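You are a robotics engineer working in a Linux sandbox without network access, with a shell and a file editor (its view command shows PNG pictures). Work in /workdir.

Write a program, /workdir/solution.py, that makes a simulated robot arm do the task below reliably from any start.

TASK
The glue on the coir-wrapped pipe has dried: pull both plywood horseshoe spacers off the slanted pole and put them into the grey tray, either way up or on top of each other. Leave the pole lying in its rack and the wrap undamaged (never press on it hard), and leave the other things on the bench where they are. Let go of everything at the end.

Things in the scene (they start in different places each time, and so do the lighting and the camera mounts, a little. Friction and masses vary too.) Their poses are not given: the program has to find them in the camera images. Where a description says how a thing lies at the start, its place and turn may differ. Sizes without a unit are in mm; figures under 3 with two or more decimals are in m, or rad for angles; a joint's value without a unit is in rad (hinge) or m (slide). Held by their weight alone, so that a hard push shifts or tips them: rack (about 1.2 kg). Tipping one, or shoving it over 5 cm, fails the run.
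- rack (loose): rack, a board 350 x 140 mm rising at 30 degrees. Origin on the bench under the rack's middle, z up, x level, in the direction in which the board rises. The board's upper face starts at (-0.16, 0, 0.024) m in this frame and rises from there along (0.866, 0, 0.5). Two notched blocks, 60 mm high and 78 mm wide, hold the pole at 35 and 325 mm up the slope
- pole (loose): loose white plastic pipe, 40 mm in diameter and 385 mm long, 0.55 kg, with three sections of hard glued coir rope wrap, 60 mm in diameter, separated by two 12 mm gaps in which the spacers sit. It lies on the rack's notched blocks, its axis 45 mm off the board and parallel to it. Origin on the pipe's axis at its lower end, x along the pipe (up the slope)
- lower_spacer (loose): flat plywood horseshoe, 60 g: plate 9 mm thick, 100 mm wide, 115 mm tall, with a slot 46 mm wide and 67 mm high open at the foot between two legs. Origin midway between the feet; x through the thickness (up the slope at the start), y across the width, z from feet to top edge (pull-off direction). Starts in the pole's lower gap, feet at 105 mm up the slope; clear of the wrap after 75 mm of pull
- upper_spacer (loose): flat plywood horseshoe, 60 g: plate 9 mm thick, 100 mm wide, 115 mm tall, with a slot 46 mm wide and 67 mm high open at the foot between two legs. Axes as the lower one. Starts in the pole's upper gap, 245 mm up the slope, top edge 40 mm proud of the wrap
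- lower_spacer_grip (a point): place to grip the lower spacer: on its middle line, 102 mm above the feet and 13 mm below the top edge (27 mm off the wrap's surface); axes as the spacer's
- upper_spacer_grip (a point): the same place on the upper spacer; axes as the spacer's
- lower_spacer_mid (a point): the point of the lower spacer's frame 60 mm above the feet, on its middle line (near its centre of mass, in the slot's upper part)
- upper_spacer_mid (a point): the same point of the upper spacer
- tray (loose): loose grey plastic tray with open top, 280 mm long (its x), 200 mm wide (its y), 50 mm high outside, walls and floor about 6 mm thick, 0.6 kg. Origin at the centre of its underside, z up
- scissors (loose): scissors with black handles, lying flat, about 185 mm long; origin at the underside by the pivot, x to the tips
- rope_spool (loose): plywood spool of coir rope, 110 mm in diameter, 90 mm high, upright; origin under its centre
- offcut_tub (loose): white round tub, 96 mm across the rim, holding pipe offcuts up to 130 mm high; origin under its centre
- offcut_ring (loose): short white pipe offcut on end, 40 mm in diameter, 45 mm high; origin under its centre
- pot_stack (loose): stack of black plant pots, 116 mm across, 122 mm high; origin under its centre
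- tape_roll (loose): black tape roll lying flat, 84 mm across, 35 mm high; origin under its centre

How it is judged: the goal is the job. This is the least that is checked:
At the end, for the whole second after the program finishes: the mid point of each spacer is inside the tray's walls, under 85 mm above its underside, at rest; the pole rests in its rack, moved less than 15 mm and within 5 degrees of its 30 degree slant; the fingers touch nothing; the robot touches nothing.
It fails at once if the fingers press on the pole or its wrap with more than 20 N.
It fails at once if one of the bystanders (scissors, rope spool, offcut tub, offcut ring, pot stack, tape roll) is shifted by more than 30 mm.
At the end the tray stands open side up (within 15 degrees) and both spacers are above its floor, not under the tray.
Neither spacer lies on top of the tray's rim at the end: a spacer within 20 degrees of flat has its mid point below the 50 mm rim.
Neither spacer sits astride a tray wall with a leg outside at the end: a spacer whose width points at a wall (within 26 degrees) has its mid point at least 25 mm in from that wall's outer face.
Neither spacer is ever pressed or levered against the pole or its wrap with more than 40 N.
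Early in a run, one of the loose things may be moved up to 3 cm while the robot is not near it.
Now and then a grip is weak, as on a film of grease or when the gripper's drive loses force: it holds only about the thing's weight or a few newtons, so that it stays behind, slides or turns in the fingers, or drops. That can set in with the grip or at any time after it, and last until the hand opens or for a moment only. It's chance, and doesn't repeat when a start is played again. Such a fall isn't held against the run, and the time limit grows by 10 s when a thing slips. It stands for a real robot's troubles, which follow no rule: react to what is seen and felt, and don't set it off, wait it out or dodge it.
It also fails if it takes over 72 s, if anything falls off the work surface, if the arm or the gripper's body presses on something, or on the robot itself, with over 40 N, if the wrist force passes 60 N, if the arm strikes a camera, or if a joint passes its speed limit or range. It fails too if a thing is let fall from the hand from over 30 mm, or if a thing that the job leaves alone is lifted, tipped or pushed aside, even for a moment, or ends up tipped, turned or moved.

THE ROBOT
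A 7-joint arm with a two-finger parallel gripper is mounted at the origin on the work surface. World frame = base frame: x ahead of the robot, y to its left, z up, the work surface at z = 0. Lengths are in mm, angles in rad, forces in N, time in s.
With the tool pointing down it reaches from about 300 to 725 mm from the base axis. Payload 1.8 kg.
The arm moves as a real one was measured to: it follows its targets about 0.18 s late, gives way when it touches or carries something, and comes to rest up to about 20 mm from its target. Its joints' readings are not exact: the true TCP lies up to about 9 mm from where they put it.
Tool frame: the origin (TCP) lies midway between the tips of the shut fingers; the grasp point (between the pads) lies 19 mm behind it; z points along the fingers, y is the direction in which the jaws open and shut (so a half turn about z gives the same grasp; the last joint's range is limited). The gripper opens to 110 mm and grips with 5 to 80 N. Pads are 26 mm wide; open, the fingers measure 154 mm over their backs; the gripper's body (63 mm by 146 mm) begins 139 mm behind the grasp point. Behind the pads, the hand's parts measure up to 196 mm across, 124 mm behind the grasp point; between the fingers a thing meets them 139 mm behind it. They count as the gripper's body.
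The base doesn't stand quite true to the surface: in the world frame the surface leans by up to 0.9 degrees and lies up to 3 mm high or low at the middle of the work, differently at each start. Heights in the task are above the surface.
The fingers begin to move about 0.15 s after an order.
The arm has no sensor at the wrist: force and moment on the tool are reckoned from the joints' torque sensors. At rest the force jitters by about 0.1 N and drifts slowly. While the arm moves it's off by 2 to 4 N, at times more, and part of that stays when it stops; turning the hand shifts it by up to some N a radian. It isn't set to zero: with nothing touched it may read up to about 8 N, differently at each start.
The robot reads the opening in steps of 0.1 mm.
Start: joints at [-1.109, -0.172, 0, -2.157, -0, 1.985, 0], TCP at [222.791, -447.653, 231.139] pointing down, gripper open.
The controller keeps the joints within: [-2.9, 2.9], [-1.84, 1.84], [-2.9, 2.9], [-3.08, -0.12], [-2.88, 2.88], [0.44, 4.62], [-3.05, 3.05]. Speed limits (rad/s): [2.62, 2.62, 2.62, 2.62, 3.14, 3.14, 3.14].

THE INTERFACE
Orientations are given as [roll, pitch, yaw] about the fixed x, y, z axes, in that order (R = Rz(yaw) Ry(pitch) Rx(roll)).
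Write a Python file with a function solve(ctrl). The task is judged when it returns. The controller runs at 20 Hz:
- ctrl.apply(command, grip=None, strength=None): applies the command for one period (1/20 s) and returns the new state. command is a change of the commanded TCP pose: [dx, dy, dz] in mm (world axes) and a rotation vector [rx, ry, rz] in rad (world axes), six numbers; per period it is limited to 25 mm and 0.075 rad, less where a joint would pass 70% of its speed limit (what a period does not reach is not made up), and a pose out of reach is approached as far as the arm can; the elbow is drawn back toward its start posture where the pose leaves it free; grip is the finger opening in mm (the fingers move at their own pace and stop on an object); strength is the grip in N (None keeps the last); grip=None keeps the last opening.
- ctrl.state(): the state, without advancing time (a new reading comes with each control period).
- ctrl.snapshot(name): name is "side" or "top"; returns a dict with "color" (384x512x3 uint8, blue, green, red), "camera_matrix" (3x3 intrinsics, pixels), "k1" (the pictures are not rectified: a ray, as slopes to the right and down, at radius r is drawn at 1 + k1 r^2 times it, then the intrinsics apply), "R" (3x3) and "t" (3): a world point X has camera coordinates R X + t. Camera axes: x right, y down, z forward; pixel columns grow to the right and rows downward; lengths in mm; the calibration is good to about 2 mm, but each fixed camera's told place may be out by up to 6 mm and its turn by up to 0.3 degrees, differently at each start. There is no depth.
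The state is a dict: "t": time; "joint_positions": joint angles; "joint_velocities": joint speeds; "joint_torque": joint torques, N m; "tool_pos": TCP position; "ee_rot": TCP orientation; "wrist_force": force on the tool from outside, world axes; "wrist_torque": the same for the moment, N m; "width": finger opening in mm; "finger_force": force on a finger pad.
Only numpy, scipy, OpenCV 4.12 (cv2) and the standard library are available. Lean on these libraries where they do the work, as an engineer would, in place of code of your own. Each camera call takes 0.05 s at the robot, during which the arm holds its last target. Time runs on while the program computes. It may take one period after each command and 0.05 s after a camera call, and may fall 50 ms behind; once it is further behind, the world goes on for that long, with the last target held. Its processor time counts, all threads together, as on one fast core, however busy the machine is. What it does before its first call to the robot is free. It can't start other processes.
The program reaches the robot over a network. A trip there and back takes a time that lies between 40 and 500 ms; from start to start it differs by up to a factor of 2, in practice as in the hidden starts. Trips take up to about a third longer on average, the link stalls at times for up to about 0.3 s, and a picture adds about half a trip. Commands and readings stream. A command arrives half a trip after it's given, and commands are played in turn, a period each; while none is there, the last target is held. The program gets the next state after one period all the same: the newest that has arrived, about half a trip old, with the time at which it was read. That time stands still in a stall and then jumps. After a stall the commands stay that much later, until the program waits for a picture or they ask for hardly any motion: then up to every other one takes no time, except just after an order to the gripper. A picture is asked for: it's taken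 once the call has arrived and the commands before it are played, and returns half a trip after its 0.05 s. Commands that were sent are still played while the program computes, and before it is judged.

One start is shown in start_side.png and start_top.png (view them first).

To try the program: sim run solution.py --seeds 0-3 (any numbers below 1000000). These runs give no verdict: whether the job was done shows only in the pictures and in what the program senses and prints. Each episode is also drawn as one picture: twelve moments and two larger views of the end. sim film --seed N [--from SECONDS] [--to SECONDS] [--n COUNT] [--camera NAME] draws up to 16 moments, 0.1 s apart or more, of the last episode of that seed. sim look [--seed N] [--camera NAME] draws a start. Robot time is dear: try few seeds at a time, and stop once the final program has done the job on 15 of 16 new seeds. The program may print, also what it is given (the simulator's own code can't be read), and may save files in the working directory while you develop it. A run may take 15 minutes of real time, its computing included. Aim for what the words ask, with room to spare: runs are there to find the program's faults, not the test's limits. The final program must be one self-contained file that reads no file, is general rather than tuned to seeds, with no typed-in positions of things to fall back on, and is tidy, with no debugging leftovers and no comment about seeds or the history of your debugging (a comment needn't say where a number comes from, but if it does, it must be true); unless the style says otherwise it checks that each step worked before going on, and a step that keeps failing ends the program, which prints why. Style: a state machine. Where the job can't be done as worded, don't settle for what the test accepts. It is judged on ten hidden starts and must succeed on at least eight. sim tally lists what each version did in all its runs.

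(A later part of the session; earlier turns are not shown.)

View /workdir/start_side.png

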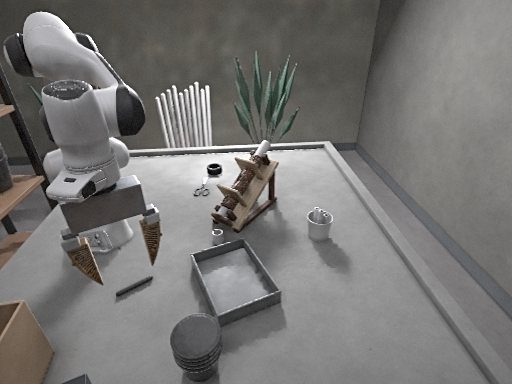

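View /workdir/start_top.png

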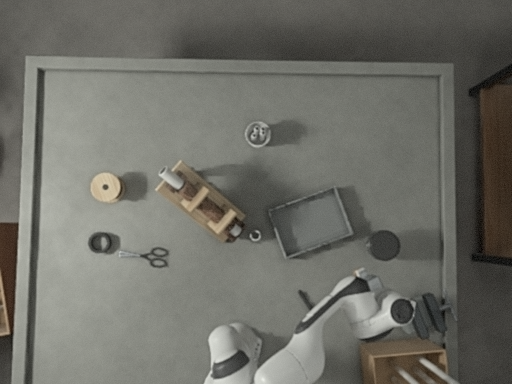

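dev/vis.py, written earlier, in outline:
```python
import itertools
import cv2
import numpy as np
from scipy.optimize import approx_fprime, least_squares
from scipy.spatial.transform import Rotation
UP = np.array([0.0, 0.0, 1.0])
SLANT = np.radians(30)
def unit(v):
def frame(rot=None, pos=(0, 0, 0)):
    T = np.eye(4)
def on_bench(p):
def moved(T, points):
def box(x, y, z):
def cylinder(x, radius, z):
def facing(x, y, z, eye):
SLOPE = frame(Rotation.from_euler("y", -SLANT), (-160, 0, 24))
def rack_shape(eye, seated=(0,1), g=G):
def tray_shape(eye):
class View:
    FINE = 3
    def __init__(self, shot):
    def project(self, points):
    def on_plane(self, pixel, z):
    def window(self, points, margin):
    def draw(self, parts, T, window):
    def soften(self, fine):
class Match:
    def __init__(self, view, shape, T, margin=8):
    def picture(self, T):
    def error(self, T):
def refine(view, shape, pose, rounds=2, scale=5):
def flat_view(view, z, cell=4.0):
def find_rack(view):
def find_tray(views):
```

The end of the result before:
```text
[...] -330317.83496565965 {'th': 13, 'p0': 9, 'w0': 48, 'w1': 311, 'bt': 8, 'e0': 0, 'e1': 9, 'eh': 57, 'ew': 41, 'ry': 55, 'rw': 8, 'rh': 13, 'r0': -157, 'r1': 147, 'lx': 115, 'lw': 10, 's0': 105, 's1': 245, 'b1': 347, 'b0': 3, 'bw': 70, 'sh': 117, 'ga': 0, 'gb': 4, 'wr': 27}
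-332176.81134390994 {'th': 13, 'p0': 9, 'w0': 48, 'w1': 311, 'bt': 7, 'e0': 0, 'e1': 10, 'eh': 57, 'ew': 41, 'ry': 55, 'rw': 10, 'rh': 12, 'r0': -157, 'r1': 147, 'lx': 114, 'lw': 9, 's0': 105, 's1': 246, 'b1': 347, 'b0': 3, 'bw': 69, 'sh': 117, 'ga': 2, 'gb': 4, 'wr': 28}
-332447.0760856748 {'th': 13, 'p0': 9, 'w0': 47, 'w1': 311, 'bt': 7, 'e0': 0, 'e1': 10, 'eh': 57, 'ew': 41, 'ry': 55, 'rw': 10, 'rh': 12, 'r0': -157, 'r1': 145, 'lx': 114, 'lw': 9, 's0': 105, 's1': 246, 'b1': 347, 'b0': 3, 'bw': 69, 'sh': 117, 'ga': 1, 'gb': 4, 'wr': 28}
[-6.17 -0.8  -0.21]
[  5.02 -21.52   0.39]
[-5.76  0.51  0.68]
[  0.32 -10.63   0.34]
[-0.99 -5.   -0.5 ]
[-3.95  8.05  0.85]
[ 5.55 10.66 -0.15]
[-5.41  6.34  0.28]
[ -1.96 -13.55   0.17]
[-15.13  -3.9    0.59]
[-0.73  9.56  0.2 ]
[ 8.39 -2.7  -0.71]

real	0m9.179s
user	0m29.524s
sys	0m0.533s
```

```bash
cd /workdir; cat > dev/ex.py <<'E'
import sys,pickle,time;sys.path.insert(0,'/workdir/dev')
from vis import *
G.update(th=14,p0=10,w0=47,w1=311,bt=7,e1=10,eh=58,ew=40,ry=55,rw=10,rh=12,r0=-157,r1=146,lx=114,lw=10,ga=4.5,gb=4.5,wr=29)
np.set_printoptions(precision=1,suppress=True,linewidth=200)
def ori(h,t): return Rotation.from_euler('ZYZ',[h,np.pi-t,-np.pi/2])
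def solve(ctrl):
    log=[];pics=[]
    s=ctrl.state(); P=s['tool_pos'].copy(); R=Rotation.from_euler('xyz',s['ee_rot']); ref=P.copy(); bias=np.zeros(3); rb=np.zeros(3); Rr=R; tag=''
    def step(g=None,st=None,k=0,free=None):
        nonlocal P,R,s,bias,rb
        e=ref-s['tool_pos']
        if free is not None: e=e-free*(e@free)
        bias+=k*.05*e; rb+=k*.05*(Rr*Rotation.from_euler('xyz',s['ee_rot']).inv()).as_rotvec()
        p=ref+bias;r=Rotation.from_rotvec(rb)*Rr
        s=ctrl.apply(np.r_[p-P,(r*R.inv()).as_rotvec()],g,st); P,R=p,r
        log.append((tag,ref.copy(),bias.copy(),Rr,s,g))
    def move(p,r,T,g=None,k=0):
        nonlocal ref,Rr
        p0,r0=ref,Rr; rv=(r*r0.inv()).as_rotvec(); n=int(T*20)
        for i in range(1,n+1):
            u=i/n; u=u*u*(3-2*u); ref=p0+(np.array(p)-p0)*u;Rr=Rotation.from_rotvec(rv*u)*r0;step(g,k=k,free=unit(p-p0))
    def wait(T,g=None,st=None,k=0):
        for i in range(int(T*20)): step(g,st,k)
    def snap(): pics.append((ctrl.snapshot('top'),ctrl.snapshot('side'),ctrl.state()))
    snap();V=[View(x) for x in pics[0][:2]]
    p=find_rack(V[0])[0];ps=[refine(v,rack_shape,p)[0] for v in V];q=find_tray(V)[0];q=np.mean([refine(v,tray_shape,q,2,2)[0] for v in V],0)
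    c=moved(SLOPE,(175,0,80));px=[v.project(moved(on_bench(a),c)) for v,a in zip(V,ps)]
    r=least_squares(lambda X:np.r_[(V[0].project(X)-px[0])/1.3,(V[1].project(X)-px[1])/.9,(X[2]-c[2])/2.5],moved(on_bench(ps[0]),c))
    yaw=ps[0][2];T=on_bench((0,0,yaw));T[:3,3]=r.x-moved(T,c);S=T@SLOPE;print(T[:3,3],yaw);u,w,n=S[:3,:3].T
    rot=ori(yaw,SLANT)
    tag='go';move(moved(S,(105,0,160)),rot,3,55);wait(.4);tag='settle';wait(1.5,k=1.5);snap()
    tag='down';move(moved(S,(105,0,95)),rot,2,k=1.5);wait(.4);tag='settle';wait(1.5,k=1.5);snap()
    tag='probe';f0=s['wrist_force']
    for i in range(70):
        ref=ref-n*.5;step(k=1,free=n)
        if (s['wrist_force']-f0)@n>3:break
    wait(.6);tag='back';move(moved(S,(105,0,92)),rot,1,k=1.5);wait(.4);wait(1,k=1.5);wait(.3)
    tag='close'
    for g in np.arange(55,0,-1.5): step(g,5)
    wait(1);tag='grip';wait(1,0,40);snap()
    tag='pull';move(ref+105*n,rot,3,k=0);wait(.5);snap()
    h=q[2]
    while h>.8:h-=np.pi
    d=np.array([np.cos(h),np.sin(h),0]);sg=1 if np.hypot(*q[:2])>520 else -1;d*=sg;rot=ori(h,sg*SLANT);ax=rot.apply(UP)
    feet=np.r_[q[:2],6]+95*d
    tag='carry';move(feet-90*ax+[0,0,130],rot,2.5);move(feet-90*ax+[0,0,25],rot,1.3);wait(.4);wait(1,k=1.5);snap()
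    tag='lower';f0=s['wrist_force']
    for i in range(50):
        ref=ref-UP*1;step(k=1,free=UP)
        if (s['wrist_force']-f0)[2]>3.5:break
    c=s['tool_pos'].copy();wait(.5);ref=c;wait(.4);tag='lay'
    feet=c+90*ax;end=feet-125*d+UP*14+35*(d*np.cos(SLANT)+UP*np.sin(SLANT));p0=ref
    for u_ in np.linspace(0,1,30): ref=p0+(end-p0)*u_;step(9+61*u_)
    wait(.7);snap();tag='up';move(ref-20*d+UP*150,rot,1.5);wait(.4);snap()
    pickle.dump((log,pics,S),open('/workdir/data/ex.pkl','wb'))
E
cat > dev/pl2.py <<'E'
import pickle,numpy as np,cv2
from scipy.spatial.transform import Rotation as Ro
np.set_printoptions(precision=1,suppress=True,linewidth=200)
log,pics,S=pickle.load(open('data/ex.pkl','rb'))
for i,(tag,ref,b,R,s,g) in enumerate(log):
    M=np.linalg.inv(S) if tag not in('carry','lower','lay','up') else np.eye(4)
    if i%3==0 and tag not in('go','carry','up'): print(tag,'%.2f'%s['t'],M[:3,:3]@ref+M[:3,3],M[:3,:3]@(s['tool_pos']-ref),M[:3,:3]@b,np.degrees((Ro.from_euler('xyz',s['ee_rot'])*R.inv()).as_rotvec()),M[:3,:3]@s['wrist_force'],g,round(s['width'],1),round(s['finger_force'],1))
cv2.imwrite('pics/z.png',np.vstack([np.hstack([cv2.resize(p[k]['color'][y:y+240,110:370],None,fx=1.9,fy=1.9,interpolation=cv2.INTER_CUBIC) for p in pp]) for pp in(pics[:4],pics[4:]) for k,y in((0,110),(1,70))]))
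E
sim run dev/ex.py --seeds 1; python3 dev/pl2.py; cp data/ex.pkl data/ex1.pkl
```

View /workdir/pics/z.png

```text
seed 1: ran (39.65 s, 0.74 s of it while the program computed)
  peaks (forces smoothed over 0.04 s; joint_speed as a share of its limit): {'wrist_N': 5.15, 'joint_speed': 0.28}
  printed:
    [528.  268.5  -1.8] 1.0140973708396663
seed 1 drawn, picture: /workdir/pics/film_14_1.png
1 run
settle 4.66 [105.  -0. 160.] [-8.   6.8 -0.6] [ 1.4 -1.   0.1] [-0.7  0.1  1.3] [-3.2 -1.2 -0.7] None 55.0 0.0
settle 4.82 [105.  -0. 160.] [-5.7  6.3  0.3] [ 3.  -2.5  0.2] [-0.2 -0.1  1.2] [-2.6 -1.3 -0.8] None 55.0 0.0
settle 4.96 [105.  -0. 160.] [-4.3  5.8  0.7] [ 4.2 -3.9  0.1] [ 0.1 -0.2  1. ] [-2.9 -1.4 -0.4] None 55.0 0.0
settle 5.12 [105.  -0. 160.] [-3.1  5.   0.6] [ 5.1 -5.2 -0.1] [ 0.2 -0.2  0.7] [-2.4 -1.3 -0.1] None 55.0 0.0
settle 5.27 [105.  -0. 160.] [-2.1  3.9  0.5] [ 5.7 -6.2 -0.2] [ 0.2 -0.2  0.5] [-1.9 -1.1 -0.2] None 55.0 0.0
settle 5.41 [105.  -0. 160.] [-1.1  2.7  0.4] [ 6.1 -7.  -0.3] [ 0.2 -0.1  0.2] [-1.9 -1.2  0.3] None 55.0 0.0
settle 5.56 [105.  -0. 160.] [-0.4  1.6  0.2] [ 6.3 -7.6 -0.4] [ 0.2 -0.1  0.1] [-1.9 -1.3  0.3] None 55.0 0.0
settle 5.72 [105.  -0. 160.] [0.2 0.7 0. ] [ 6.3 -7.9 -0.4] [ 0.2 -0.  -0. ] [-2.1 -0.9  0.5] None 55.0 0.0
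settle 5.86 [105.  -0. 160.] [ 0.4  0.  -0.1] [ 6.3 -8.  -0.4] [ 0.1  0.  -0.1] [-2.2 -1.   0.7] None 55.0 0.0
settle 6.01 [105.  -0. 160.] [ 0.5 -0.4 -0.2] [ 6.2 -7.9 -0.4] [ 0.1  0.1 -0.1] [-2.2 -0.6  0.7] None 55.0 0.0
down 6.73 [105.   -0.  159.5] [ 1.  -0.6  0.3] [ 6.  -7.8 -0.4] [ 0.1  0.1 -0. ] [-2.1 -0.6  0.6] None 55.0 0.0
down 6.88 [105.   -0.  157.2] [ 1.1 -0.6  2.7] [ 5.8 -7.7 -0.4] [ 0.1  0.1 -0. ] [-2.1 -0.6  0.6] None 55.0 0.0
down 7.03 [105.   -0.  153.2] [ 1.2 -0.9  6.5] [ 5.5 -7.5 -0.4] [ 0.   0.1 -0. ] [-2.1 -0.9  0.5] None 55.0 0.0
down 7.17 [105.  -0. 148.] [ 1.9 -1.3 10.9] [ 5.2 -7.3 -0.4] [ 0.1 -0.  -0. ] [-2.3 -0.7  0.9] None 55.0 0.0
down 7.33 [105.   -0.  141.7] [ 2.8 -1.8 14.5] [ 4.7 -7.  -0.4] [ 0.1 -0.1 -0. ] [-2.3 -0.8  1.3] None 55.0 0.0
down 7.48 [105.   -0.  134.8] [ 3.3 -2.3 16.7] [ 4.  -6.5 -0.4] [ 0.  -0.1  0.1] [-2.3 -0.5  1.3] None 55.0 0.0
down 7.63 [105.   -0.  127.5] [ 3.1 -2.9 18.3] [ 3.3 -6.  -0.4] [-0.2 -0.   0.1] [-2.  -1.3  0.9] None 55.0 0.0
down 7.78 [105.   -0.  120.2] [ 2.4 -3.5 19.1] [ 2.6 -5.3 -0.4] [-0.4  0.1  0.2] [-1.3 -2.   1.5] None 55.0 0.0
down 7.93 [105.   -0.  113.3] [ 0.7 -3.6 19.1] [ 2.2 -4.5 -0.4] [-0.7  0.2  0.2] [-1.8 -2.3  1.1] None 55.0 0.0
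down 8.07 [105.  -0. 107.] [-0.4 -3.2 18.5] [ 2.2 -3.7 -0.4] [-0.8  0.3  0.1] [-1.  -2.3  1.3] None 55.0 0.0
down 8.23 [105.   -0.  101.8] [-0.8 -2.1 16.2] [ 2.3 -3.  -0.4] [-0.6  0.4 -0.2] [-0.9 -2.2  0.6] None 55.0 0.0
down 8.38 [105.   -0.   97.8] [-0.6 -1.1 13.8] [ 2.5 -2.7 -0.4] [-0.4  0.6 -0.6] [-1.7 -2.3  1.5] None 55.0 0.0
down 8.52 [105.   -0.   95.5] [-0.2 -0.2 10.6] [ 2.6 -2.5 -0.4] [-0.2  0.7 -0.9] [-1.7 -1.7  1. ] None 55.0 0.0
down 8.68 [105.  -0.  95.] [0.2 0.6 6.2] [ 2.6 -2.5 -0.4] [ 0.   0.8 -1.1] [-2.  -1.6  1. ] None 55.0 0.0
down 8.82 [105.  -0.  95.] [0.3 0.8 3. ] [ 2.6 -2.5 -0.4] [ 0.1  0.7 -1. ] [-1.8 -1.4  0.9] None 55.0 0.0
down 8.98 [105.  -0.  95.] [0.1 0.6 1.6] [ 2.6 -2.5 -0.4] [ 0.2  0.6 -0.8] [-1.8 -1.2  0.8] None 55.0 0.0
settle 9.13 [105.  -0.  95.] [0.3 0.4 1.5] [ 2.6 -2.6 -0.6] [ 0.3  0.6 -0.8] [-1.9 -1.4  1. ] None 55.0 0.0
settle 9.28 [105.  -0.  95.] [0.7 0.4 1.5] [ 2.5 -2.7 -0.9] [ 0.3  0.6 -0.9] [-1.8 -1.3  0.9] None 55.0 0.0
settle 9.42 [105.  -0.  95.] [1.2 0.4 1.4] [ 2.3 -2.8 -1.2] [ 0.4  0.5 -0.8] [-1.9 -1.3  0.9] None 55.0 0.0
settle 9.57 [105.  -0.  95.] [1.4 0.3 1.3] [ 2.  -2.9 -1.5] [ 0.4  0.4 -0.7] [-1.7 -1.4  0.9] None 55.0 0.0
settle 9.73 [105.  -0.  95.] [1.4 0.3 1. ] [ 1.6 -2.9 -1.8] [ 0.4  0.2 -0.5] [-1.5 -1.4  1.1] None 55.0 0.0
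settle 9.88 [105.  -0.  95.] [1.4 0.4 0.7] [ 1.3 -3.  -2. ] [ 0.4  0.1 -0.3] [-1.8 -1.1  1.1] None 55.0 0.0
settle 10.03 [105.  -0.  95.] [1.3 0.5 0.4] [ 1.  -3.1 -2.1] [ 0.3  0.  -0.2] [-1.9 -1.2  1.1] None 55.0 0.0
settle 10.16 [105.  -0.  95.] [1.3 0.5 0.2] [ 0.7 -3.2 -2.2] [ 0.3 -0.  -0.2] [-1.9 -1.3  1.2] None 55.0 0.0
settle 10.33 [105.  -0.  95.] [ 1.4  0.6 -0. ] [ 0.4 -3.3 -2.3] [ 0.4 -0.1 -0.1] [-1.9 -1.4  1. ] None 55.0 0.0
settle 10.48 [105.  -0.  95.] [ 1.5  0.6 -0.2] [ 0.1 -3.4 -2.2] [ 0.4 -0.1 -0.1] [-1.7 -1.5  1.2] None 55.0 0.0
probe 11.18 [105.   0.  94.] [1.8 0.6 0.6] [-0.2 -3.5 -2.2] [ 0.5 -0.1 -0.1] [-1.7 -1.7  1. ] None 55.0 0.0
probe 11.32 [105.    0.   92.5] [1.7 0.6 2.1] [-0.4 -3.6 -2.2] [ 0.5 -0.1 -0.1] [-1.7 -1.7  1.1] None 55.0 0.0
probe 11.47 [105.   0.  91.] [1.7 0.5 3.2] [-0.7 -3.7 -2.2] [ 0.4 -0.1 -0.1] [-1.8 -1.9  1.2] None 55.0 0.0
probe 11.62 [105.    0.   89.5] [1.4 0.5 3.6] [-0.9 -3.8 -2.2] [ 0.4 -0.1 -0.1] [-1.8 -1.8  1. ] None 55.0 0.0
probe 11.77 [105.   0.  88.] [0.9 0.5 3.4] [-1.1 -3.9 -2.2] [ 0.3 -0.1 -0.1] [-1.9 -1.9  0.5] None 55.0 0.0
probe 11.92 [105.    0.   86.5] [0.2 0.5 3.3] [-1.2 -3.9 -2.2] [ 0.1 -0.  -0.1] [-2.2 -2.1  0.7] None 55.0 0.0
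probe 12.07 [105.   0.  85.] [-0.4  0.5  3.3] [-1.2 -4.  -2.2] [ 0. -0. -0.] [-2.3 -2.5  1. ] None 55.0 0.0
probe 12.22 [105.    0.   83.5] [-1.   0.5  3.2] [-1.2 -4.1 -2.2] [-0.1  0.   0. ] [-2.1 -2.2  0.9] None 55.0 0.0
probe 12.37 [105.   0.  82.] [-1.5  0.5  3.4] [-1.  -4.2 -2.2] [-0.2  0.   0.1] [-2.2 -2.3  1.1] None 55.0 0.0
probe 12.53 [105.    0.   80.5] [-2.1  0.5  3.3] [-0.7 -4.3 -2.2] [-0.3  0.   0.1] [-1.8 -2.1  1.6] None 55.0 0.0
probe 12.67 [105.   0.  79.] [-2.1  0.4  3.9] [-0.4 -4.3 -2.2] [-0.4 -0.   0.2] [-1.3 -1.4  3.2] None 55.0 0.8
probe 12.82 [105.    0.   77.5] [-1.9  0.4  5.1] [-0.1 -4.4 -2.2] [-0.4 -0.1  0.2] [-1.8 -1.1  3.9] None 55.0 1.1
probe 12.95 [105.    0.   76.5] [-1.9  0.3  5.8] [ 0.1 -4.4 -2.2] [-0.4 -0.1  0.2] [-1.7 -0.9  4.7] None 55.0 1.5
probe 13.12 [105.    0.   76.5] [-1.8  0.3  5.3] [ 0.1 -4.4 -2.2] [-0.4 -0.1  0.3] [-2.2 -0.8  5.9] None 55.0 2.2
probe 13.28 [105.    0.   76.5] [-1.8 -0.2  5.1] [ 0.1 -4.4 -2.2] [-0.3 -0.2  0.2] [-2.2 -0.7  6.7] None 55.0 2.5
probe 13.43 [105.    0.   76.5] [-1.8 -0.5  5.2] [ 0.1 -4.4 -2.2] [-0.3 -0.2  0.2] [-2.2 -0.8  6.6] None 55.0 2.5
back 13.57 [105.    0.   76.6] [-1.7 -0.5  5.1] [ 0.2 -4.4 -2.2] [-0.3 -0.2  0.2] [-2.3 -0.7  6.7] None 55.0 2.5
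back 13.72 [105.    0.   78.1] [-1.7 -0.5  3.5] [ 0.6 -4.3 -2.2] [-0.2 -0.2  0.2] [-2.3 -0.7  6.6] None 55.0 2.5
back 13.88 [105.    0.   80.9] [-1.7 -0.5  0.8] [ 1.  -4.2 -2.2] [-0.2 -0.2  0.2] [-2.3 -0.8  6.5] None 55.0 2.5
back 14.03 [105.    0.   84.3] [-1.8 -0.6 -2.5] [ 1.4 -4.  -2.2] [-0.2 -0.2  0.2] [-2.1 -0.7  6.3] None 55.0 2.4
back 14.18 [105.    0.   87.6] [-1.9 -0.8 -5.9] [ 1.8 -3.9 -2.2] [-0.2 -0.2  0.1] [-1.8 -0.7  6.2] None 55.0 2.4
back 14.32 [105.    0.   90.4] [-1.9 -0.9 -8.5] [ 2.2 -3.7 -2.2] [-0.2 -0.2  0.1] [-1.8 -0.6  5.7] None 55.0 2.2
back 14.47 [105.    0.   91.9] [-1.7 -1.4 -9.4] [ 2.6 -3.5 -2.2] [-0.2 -0.3  0.1] [-2.4 -0.7  3.8] None 55.0 1.4
back 14.62 [105.   0.  92.] [-1.7 -1.9 -8.9] [ 2.7 -3.4 -2.2] [-0.3 -0.4  0.3] [-2.  -0.8  2. ] None 55.0 0.7
back 14.78 [105.   0.  92.] [-1.7 -2.1 -8.6] [ 2.7 -3.4 -2.2] [-0.5 -0.5  0.4] [-1.8 -0.9  1.4] None 55.0 0.3
back 14.90 [105.   0.  92.] [-1.7 -2.1 -8.5] [ 2.7 -3.4 -2.2] [-0.5 -0.5  0.5] [-1.6 -0.8  1.2] None 55.0 0.3
back 15.07 [105.   0.  92.] [-1.8 -2.2 -8.5] [ 3.1 -2.9 -0.3] [-0.5 -0.5  0.5] [-1.5 -0.8  1.2] None 55.0 0.3
back 15.22 [105.   0.  92.] [-1.9 -2.3 -8.3] [ 3.6 -2.4  1.6] [-0.5 -0.6  0.5] [-1.5 -1.   1. ] None 55.0 0.2
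back 15.37 [105.   0.  92.] [-1.8 -3.  -7.6] [ 4.  -1.8  3.4] [-0.6 -0.7  0.5] [-1.5 -1.5  0.6] None 55.0 0.0
back 15.53 [105.   0.  92.] [-1. -4. -6.] [ 4.3 -1.1  5. ] [-0.6 -0.8  0.4] [-1.8 -1.6  0.3] None 55.0 0.0
back 15.68 [105.   0.  92.] [ 0.2 -4.8 -4.2] [ 4.5 -0.1  6.3] [-0.6 -0.9  0.2] [-2.3 -1.5  0.1] None 55.0 0.0
back 15.80 [105.   0.  92.] [ 1.2 -5.3 -2.8] [4.4 1.  7.1] [-0.5 -1.   0. ] [-2.4 -1.2 -0.1] None 55.0 0.0
back 15.97 [105.   0.  92.] [ 1.9 -4.7 -1.7] [4.2 1.8 7.5] [-0.4 -0.9 -0.1] [-2.6 -0.9 -0.1] None 55.0 0.0
back 16.12 [105.   0.  92.] [ 2.2 -3.6 -0.7] [4.2 1.8 7.5] [-0.2 -0.7 -0.1] [-2.8 -1.2  0.3] None 55.0 0.0
close 16.27 [105.   0.  92.] [ 2.3 -2.5  0.1] [4.2 1.8 7.5] [-0.1 -0.5 -0.1] [-2.6 -1.   0.3] 55.0 55.0 0.0
close 16.42 [105.   0.  92.] [ 2.4 -2.4  0.5] [4.2 1.8 7.5] [-0.  -0.5 -0.1] [-2.7 -1.1  0.4] 50.5 55.0 0.0
close 16.57 [105.   0.  92.] [ 2.2 -2.5  0.6] [4.2 1.8 7.5] [-0.1 -0.5 -0.2] [-2.7 -1.1  0.4] 46.0 55.0 0.0
close 16.73 [105.   0.  92.] [ 2.1 -2.6  0.7] [4.2 1.8 7.5] [-0.1 -0.5 -0.2] [-2.7 -0.9  0.5] 41.5 52.8 0.0
close 16.88 [105.   0.  92.] [ 1.9 -2.7  0.7] [4.2 1.8 7.5] [-0.1 -0.5 -0.2] [-2.7 -0.9  0.4] 37.0 48.4 0.0
close 17.02 [105.   0.  92.] [ 1.8 -2.8  0.8] [4.2 1.8 7.5] [-0.1 -0.4 -0.2] [-2.8 -0.8  0.6] 32.5 43.9 0.0
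close 17.16 [105.   0.  92.] [ 1.7 -3.   0.8] [4.2 1.8 7.5] [-0.1 -0.4 -0.2] [-2.6 -0.8  0.6] 28.0 39.9 0.0
close 17.32 [105.   0.  92.] [ 1.5 -3.1  0.9] [4.2 1.8 7.5] [-0.1 -0.4 -0.2] [-2.6 -0.7  0.5] 23.5 34.9 0.0
close 17.48 [105.   0.  92.] [ 1.4 -3.2  0.9] [4.2 1.8 7.5] [-0.1 -0.4 -0.2] [-2.4 -0.7  0.6] 19.0 30.5 0.0
close 17.62 [105.   0.  92.] [ 1.3 -3.3  1. ] [4.2 1.8 7.5] [-0.1 -0.4 -0.2] [-2.5 -0.7  0.6] 14.5 26.0 0.0
close 17.77 [105.   0.  92.] [ 1.1 -3.4  1. ] [4.2 1.8 7.5] [-0.1 -0.4 -0.2] [-2.3 -0.6  0.5] 10.0 21.5 0.0
close 17.93 [105.   0.  92.] [ 0.9 -3.5  1. ] [4.2 1.8 7.5] [-0.1 -0.4 -0.2] [-2.6 -0.5  0.8] 5.5 17.0 0.2
close 18.07 [105.   0.  92.] [ 0.6 -3.5  1.1] [4.2 1.8 7.5] [-0.1 -0.4 -0.2] [-2.5 -0.3  0.7] 1.0 12.5 0.1
close 18.23 [105.   0.  92.] [-0.6 -3.5  1.1] [4.2 1.8 7.5] [-0.2 -0.2 -0.2] [-4.6 -0.8  0.8] None 9.0 5.0
close 18.38 [105.   0.  92.] [-1.1 -3.6  1.2] [4.2 1.8 7.5] [-0.2 -0.2 -0.2] [-3.7 -1.2  0. ] None 8.7 5.0
close 18.52 [105.   0.  92.] [-1.1 -3.5  1.2] [4.2 1.8 7.5] [-0.2 -0.2 -0.2] [-3.7 -1.1  0. ] None 8.7 5.0
close 18.68 [105.   0.  92.] [-1.1 -3.5  1.2] [4.2 1.8 7.5] [-0.2 -0.2 -0.2] [-3.8 -1.2 -0. ] None 8.7 5.0
close 18.82 [105.   0.  92.] [-1.1 -3.5  1.2] [4.2 1.8 7.5] [-0.2 -0.2 -0.2] [-3.7 -1.2 -0. ] None 8.7 5.0
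close 18.98 [105.   0.  92.] [-1.1 -3.5  1.2] [4.2 1.8 7.5] [-0.2 -0.2 -0.2] [-3.6 -1.2  0.1] None 8.7 5.0
grip 19.12 [105.   0.  92.] [-1.1 -3.5  1.2] [4.2 1.8 7.5] [-0.2 -0.2 -0.2] [-3.7 -1.1  0.1] 0 8.7 5.0
grip 19.27 [105.   0.  92.] [-1.3 -3.5  1.1] [4.2 1.8 7.5] [-0.2 -0.2 -0.2] [-4.3 -1.2  0.4] 0 7.0 40.0
grip 19.43 [105.   0.  92.] [-1.5 -3.6  1.2] [4.2 1.8 7.5] [-0.2 -0.2 -0.2] [-3.4 -1.3  0.3] 0 7.0 40.0
grip 19.57 [105.   0.  92.] [-1.5 -3.6  1.1] [4.2 1.8 7.5] [-0.2 -0.2 -0.2] [-3.4 -1.3  0.2] 0 7.0 40.0
grip 19.72 [105.   0.  92.] [-1.4 -3.6  1.1] [4.2 1.8 7.5] [-0.2 -0.2 -0.2] [-3.4 -1.2  0.3] 0 7.0 40.0
grip 19.87 [105.   0.  92.] [-1.4 -3.6  1.2] [4.2 1.8 7.5] [-0.2 -0.2 -0.2] [-3.5 -1.3  0.2] 0 7.0 40.0
grip 20.01 [105.   0.  92.] [-1.4 -3.6  1.2] [4.2 1.8 7.5] [-0.2 -0.2 -0.2] [-3.4 -1.3  0.2] 0 7.0 40.0
pull 20.71 [105.   -0.   92.3] [-1.5 -3.6  0.8] [4.2 1.8 7.5] [-0.2 -0.2 -0.2] [-3.4 -1.3  0.2] None 7.0 40.0
pull 20.88 [105.    0.   94.1] [-1.5 -3.6 -0.9] [4.2 1.8 7.5] [-0.2 -0.2 -0.2] [-3.4 -1.3  0.3] None 7.0 40.0
pull 21.00 [105.    0.   97.1] [-1.5 -3.6 -3.9] [4.2 1.8 7.5] [-0.2 -0.1 -0.2] [-3.  -1.3  0.4] None 7.0 40.0
pull 21.18 [105.    0.  101.3] [-1.5 -3.7 -7.8] [4.2 1.8 7.5] [-0.3 -0.2 -0.2] [-3.  -1.9 -0.2] None 7.0 40.0
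pull 21.32 [105.    0.  106.5] [ -1.4  -3.4 -11.6] [4.2 1.8 7.5] [-0.4 -0.1 -0.2] [-3.3 -1.8 -0.6] None 7.0 40.0
pull 21.48 [105.    0.  112.5] [ -1.3  -2.7 -15.1] [4.2 1.8 7.5] [-0.4  0.  -0.1] [-3.7 -1.6 -0.7] None 7.0 40.0
pull 21.61 [105.    0.  119.2] [ -1.3  -2.3 -18.5] [4.2 1.8 7.5] [-0.3  0.1 -0. ] [-3.3 -2.  -0.9] None 7.0 40.0
pull 21.77 [105.    0.  126.5] [ -1.3  -2.  -20.2] [4.2 1.8 7.5] [-0.3  0.2 -0. ] [-3.2 -2.1 -1.3] None 7.0 40.0
pull 21.92 [105.    0.  134.1] [ -1.3  -2.1 -21.3] [4.2 1.8 7.5] [-0.2  0.3 -0. ] [-3.3 -1.5 -1.1] None 7.0 40.0
pull 22.07 [105.    0.  141.9] [ -1.3  -2.3 -21.5] [4.2 1.8 7.5] [-0.2  0.3  0. ] [-3.4 -2.3 -2. ] None 7.0 40.0
pull 22.22 [105.    0.  149.7] [ -1.4  -2.4 -22.3] [4.2 1.8 7.5] [-0.1  0.2  0. ] [-3.5 -2.3 -1.9] None 7.0 40.0
pull 22.37 [105.   -0.  157.5] [ -1.4  -2.3 -22.3] [4.2 1.8 7.5] [-0.1  0.2 -0. ] [-2.9 -2.4 -1.6] None 7.0 40.0
pull 22.52 [105.  -0. 165.] [ -1.6  -1.7 -21.5] [4.2 1.8 7.5] [-0.   0.1  0. ] [-2.9 -2.1 -0.8] None 7.0 40.0
pull 22.68 [105.   -0.  172.1] [ -1.7  -0.5 -20.9] [4.2 1.8 7.5] [0.1 0.2 0. ] [-2.5 -1.4 -1.3] None 7.0 40.0
pull 22.82 [105.   -0.  178.6] [ -1.7   0.2 -20.3] [4.2 1.8 7.5] [0.1 0.1 0.1] [-2.6 -2.2 -1.4] None 7.0 40.0
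pull 22.98 [105.    0.  184.3] [ -0.3   0.2 -18. ] [4.2 1.8 7.5] [0.3 0.  0.1] [-1.4 -1.8 -1. ] None 7.0 40.0
pull 23.12 [105.    0.  189.2] [  1.7   0.1 -15.1] [4.2 1.8 7.5] [ 0.4 -0.2  0.1] [-1.2 -1.3 -0.7] None 7.0 40.0
pull 23.27 [105.  -0. 193.] [  2.3   0.1 -12.9] [4.2 1.8 7.5] [ 0.4 -0.2  0.1] [-1.1 -1.9 -1.2] None 7.0 40.0
pull 23.43 [105.    0.  195.7] [  2.4   0.2 -10.1] [4.2 1.8 7.5] [ 0.4 -0.3  0.1] [-1.3 -2.1 -1.2] None 7.0 40.0
pull 23.57 [105.   -0.  196.9] [ 2.5  0.2 -7.5] [4.2 1.8 7.5] [ 0.4 -0.3  0.1] [-1.1 -1.6 -1.3] None 7.0 40.0
pull 23.72 [105.  -0. 197.] [ 2.6  0.2 -4.5] [4.2 1.8 7.5] [ 0.4 -0.3  0.1] [-1.2 -2.1 -1.3] None 7.0 40.0
pull 23.88 [105.  -0. 197.] [ 2.8  0.2 -2.6] [4.2 1.8 7.5] [ 0.5 -0.3  0.1] [-1.4 -2.3 -1.3] None 7.0 40.0
pull 24.02 [105.  -0. 197.] [ 2.8  0.3 -2.2] [4.2 1.8 7.5] [ 0.5 -0.4  0.1] [-1.3 -2.3 -1.6] None 7.0 40.0
lower 30.65 [ 345.9 -173.4  106.9] [ 1.1 -2.4 -3.2] [ 4.6  1.7 -2.3] [-0.1  0.   0.4] [-4.5 -2.9 -2.9] None 7.0 40.0
lower 30.80 [ 345.9 -173.4  103.9] [ 1.1 -2.5 -0.2] [ 4.5  2.  -2.3] [-0.1  0.   0.4] [-4.5 -3.  -2.8] None 7.0 40.0
lower 30.94 [ 345.9 -173.4  100.9] [ 1.3 -2.5  1.9] [ 4.3  2.4 -2.3] [-0.2 -0.   0.4] [-4.3 -3.1 -2.9] None 7.0 40.0
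lower 31.10 [ 345.9 -173.4   97.9] [ 0.8 -2.1  2.6] [ 4.1  2.8 -2.3] [-0.2 -0.1  0.4] [-4.2 -3.2 -3.2] None 7.0 40.0
lower 31.25 [ 345.9 -173.4   94.9] [ 0.  -1.6  3.2] [ 4.   3.1 -2.3] [-0.3 -0.1  0.4] [-4.5 -3.4 -2.9] None 7.0 40.0
lower 31.39 [ 345.9 -173.4   91.9] [-0.7 -1.1  3.9] [ 4.1  3.3 -2.3] [-0.3 -0.2  0.3] [-4.5 -3.9 -2.9] None 7.0 40.0
lower 31.55 [ 345.9 -173.4   88.9] [-1.2 -0.5  4.7] [ 4.2  3.4 -2.3] [-0.3 -0.2  0.3] [-4.9 -4.2 -2.8] None 7.0 40.0
lower 31.68 [ 345.9 -173.4   85.9] [-1.6  0.   5.9] [ 4.4  3.5 -2.3] [-0.3 -0.3  0.2] [-5.2 -3.9 -2.9] None 7.0 40.0
lower 31.84 [ 345.9 -173.4   82.9] [-1.9  0.5  6.7] [ 4.7  3.4 -2.3] [-0.4 -0.4  0.1] [-5.6 -3.8 -2.5] None 7.0 40.0
lower 31.99 [ 345.9 -173.4   79.9] [-2.   0.7  7.2] [ 5.   3.3 -2.3] [-0.3 -0.4  0.1] [-5.5 -3.3 -2.7] None 7.0 40.0
lower 32.15 [ 345.9 -173.4   76.9] [-1.5  1.3  7.7] [ 5.2  3.2 -2.3] [-0.2 -0.4 -0. ] [-4.6 -4.1  0.7] None 7.0 40.0
lower 32.30 [ 345.9 -173.4   76.9] [-1.4  1.3  7.6] [ 5.2  3.2 -2.3] [-0.2 -0.4 -0. ] [-4.9 -4.2  1.2] None 7.0 40.0
lower 32.44 [ 345.9 -173.4   76.9] [-1.   1.3  7.3] [ 5.2  3.2 -2.3] [-0.2 -0.4 -0.1] [-4.5 -4.2  2.8] None 7.0 40.0
lower 32.60 [ 345.9 -173.4   76.9] [-0.9  1.3  7.2] [ 5.2  3.2 -2.3] [-0.2 -0.4 -0.1] [-4.9 -4.3  2.7] None 7.0 40.0
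lower 32.75 [ 344.4 -172.2   84.7] [ 0.5  0.  -0.5] [ 5.2  3.2 -2.3] [-0.2 -0.5 -0.1] [-5.  -4.4  2.7] None 7.0 40.0
lower 32.89 [ 344.4 -172.2   84.7] [ 0.5  0.  -0.5] [ 5.2  3.2 -2.3] [-0.1 -0.5 -0.1] [-5.  -4.4  2.6] None 7.0 40.0
lower 33.05 [ 344.4 -172.2   84.7] [ 0.6  0.1 -0.5] [ 5.2  3.2 -2.3] [-0.1 -0.5 -0.1] [-5.2 -4.6  2.3] None 7.0 40.0
lay 33.19 [ 346.4 -175.    81.5] [-1.4  2.9  2.8] [ 5.2  3.2 -2.3] [-0.1 -0.5 -0.1] [-5.3 -4.5  2.1] 13.206896551724139 7.0 40.0
lay 33.34 [ 349.3 -179.2   76.7] [-4.3  7.1  7.5] [ 5.2  3.2 -2.3] [-0.1 -0.5 -0.2] [-5.4 -4.6  2. ] 19.517241379310345 7.0 40.0
lay 33.49 [ 352.2 -183.5   71.9] [-7.2 11.1 11.8] [ 5.2  3.2 -2.3] [-0.1 -0.5 -0.2] [-6.2 -3.4 -1.5] 25.82758620689655 11.7 0.1
lay 33.64 [ 355.1 -187.7   67. ] [-9.4 13.6 12.6] [ 5.2  3.2 -2.3] [-0.2 -0.6 -0.2] [-5.9 -3.8 -1.4] 32.13793103448276 18.0 0.1
lay 33.80 [ 358.  -192.    62.2] [-11.6  15.1  11.1] [ 5.2  3.2 -2.3] [-0.1 -0.6 -0.3] [-5.6 -3.4 -2.1] 38.44827586206897 24.5 0.1
lay 33.93 [ 360.9 -196.2   57.4] [-12.6  16.1  11. ] [ 5.2  3.2 -2.3] [-0.1 -0.6 -0.3] [-5.7 -3.5 -2.4] 44.75862068965517 30.3 0.1
lay 34.10 [ 363.7 -200.4   52.6] [-12.2  16.   10.2] [ 5.2  3.2 -2.3] [-0.  -0.6 -0.4] [-4.9 -3.7 -2.4] 51.06896551724138 37.1 0.1
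lay 34.25 [ 366.6 -204.7   47.8] [-11.9  16.2  10.3] [ 5.2  3.2 -2.3] [ 0.  -0.6 -0.4] [-4.8 -3.8 -1.9] 57.37931034482759 43.4 0.1
lay 34.40 [ 369.5 -208.9   43. ] [-11.6  16.4  10.4] [ 5.2  3.2 -2.3] [ 0.1 -0.6 -0.5] [-5.4 -3.9 -1.8] 63.689655172413794 49.7 0.1
lay 34.55 [ 372.4 -213.2   38.2] [-11.4  16.7  10.5] [ 5.2  3.2 -2.3] [ 0.1 -0.7 -0.5] [-5.4 -3.8 -1.5] 70.0 56.1 0.1
lay 34.68 [ 372.4 -213.2   38.2] [-8.6 13.2  6.3] [ 5.2  3.2 -2.3] [ 0.2 -0.7 -0.6] [-5.4 -3.8 -1.5] None 61.8 0.2
lay 34.84 [ 372.4 -213.2   38.2] [-5.4  9.3  1.4] [ 5.2  3.2 -2.3] [ 0.2 -0.7 -0.6] [-4.4 -4.1 -1.8] None 68.4 0.0
lay 34.99 [ 372.4 -213.2   38.2] [-3.6  7.4 -1.3] [ 5.2  3.2 -2.3] [ 0.3 -0.7 -0.7] [-4.6 -4.1 -1.5] None 69.9 0.0
lay 35.13 [ 372.4 -213.2   38.2] [-2.8  7.1 -1.9] [ 5.2  3.2 -2.3] [ 0.4 -0.7 -0.6] [-4.8 -3.7 -1.3] None 70.0 0.0
```

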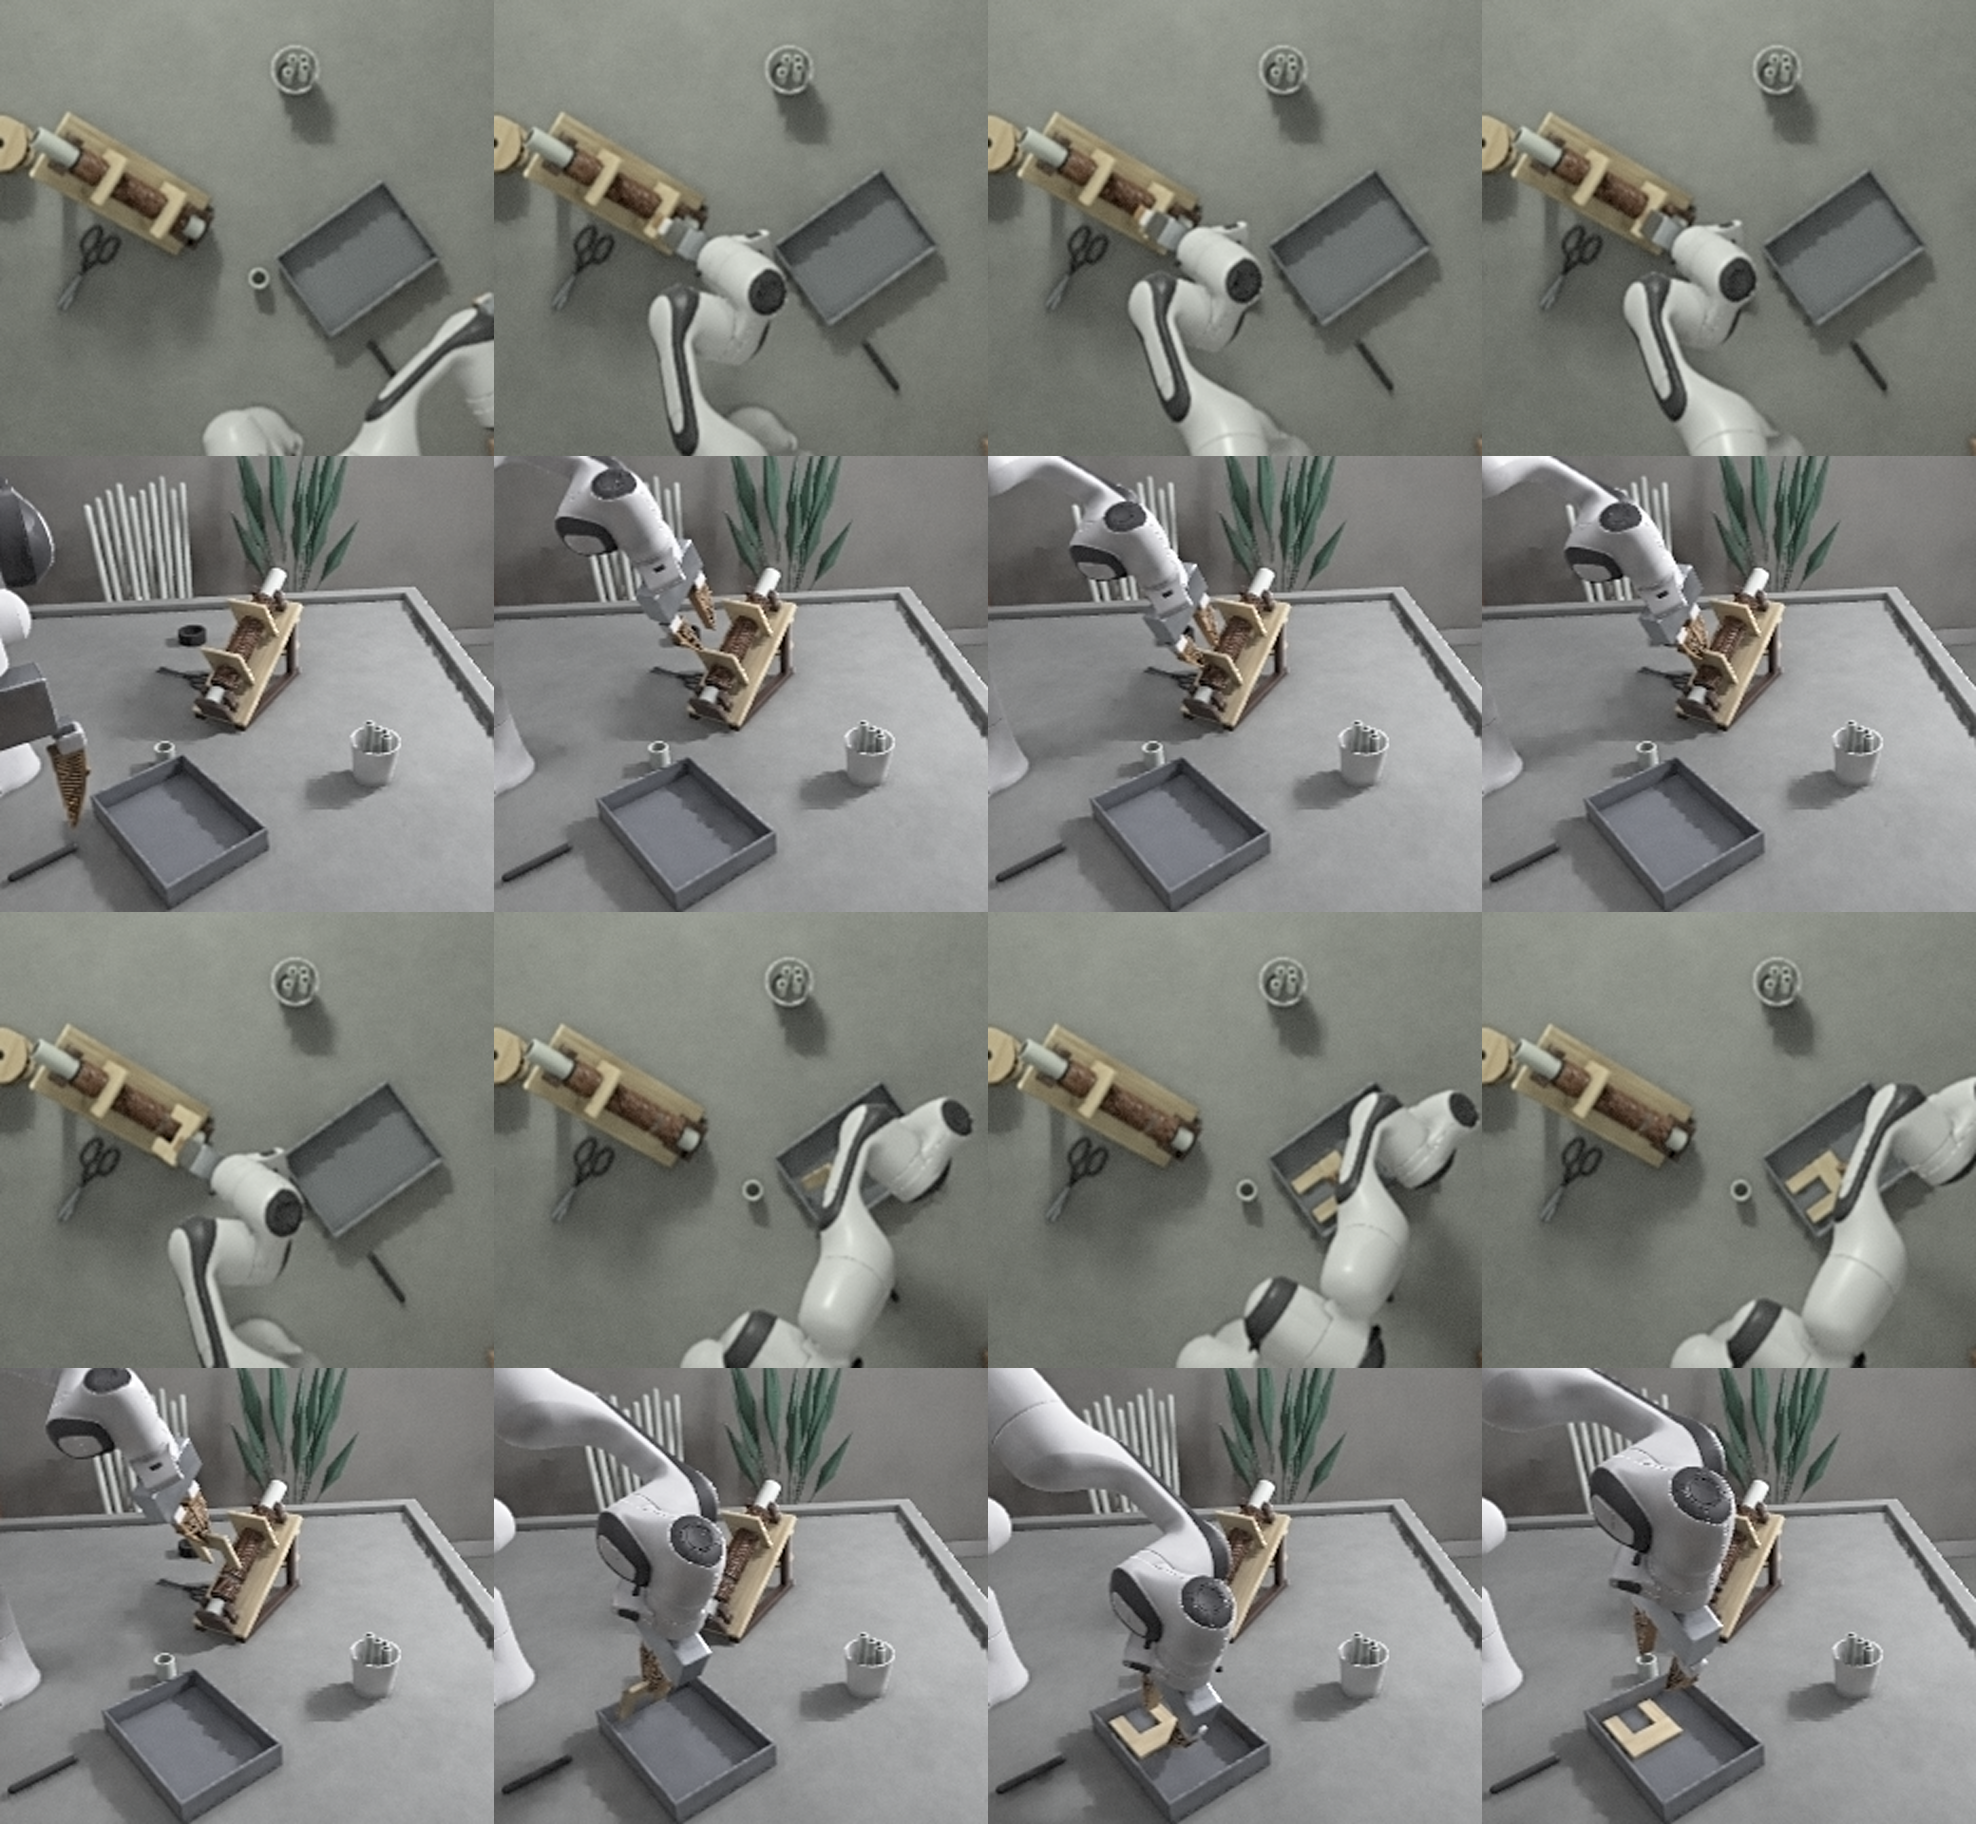

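```bash
cd /workdir; cat > dev/h1.py <<'E'
import sys;sys.path.insert(0,'dev')
from vis import *
import pickle
_,a=pickle.load(open('data/mv.pkl','rb'));_,b,_=pickle.load(open('data/ex1.pkl','rb'))
rows=[]
for k in(0,1):
  row=[]
  for p in(a[0],a[3],b[1],b[0]):
    v=View(p[k]);s=p[2];T=frame(Rotation.from_euler('xyz',s['ee_rot']),s['tool_pos'])
    c=v.project(moved(T,(0,0,-120))).astype(int);h=(35,55)[k] if p is not b[0] else (35,90)[k];z=500/(2*h)
    im=cv2.resize(cv2.getRectSubPix(p[k]['color'],(2*h,2*h),tuple(map(float,c))),(500,500),interpolation=cv2.INTER_CUBIC)
    w=s['width']/2
    for X in list(box((-31.5,31.5),(-73,73),(-158,-230)))+list(box((-13,13),(-w,w),(0,-120))):
        cv2.circle(im,tuple(np.int32((v.project(moved(T,X))-c+h)*z)),2,(0,0,255),-1)
    row.append(im)
  rows.append(np.hstack(row))
cv2.imwrite('pics/z.png',np.vstack(rows))
E
python3 dev/h1.py
```

View /workdir/pics/z.png

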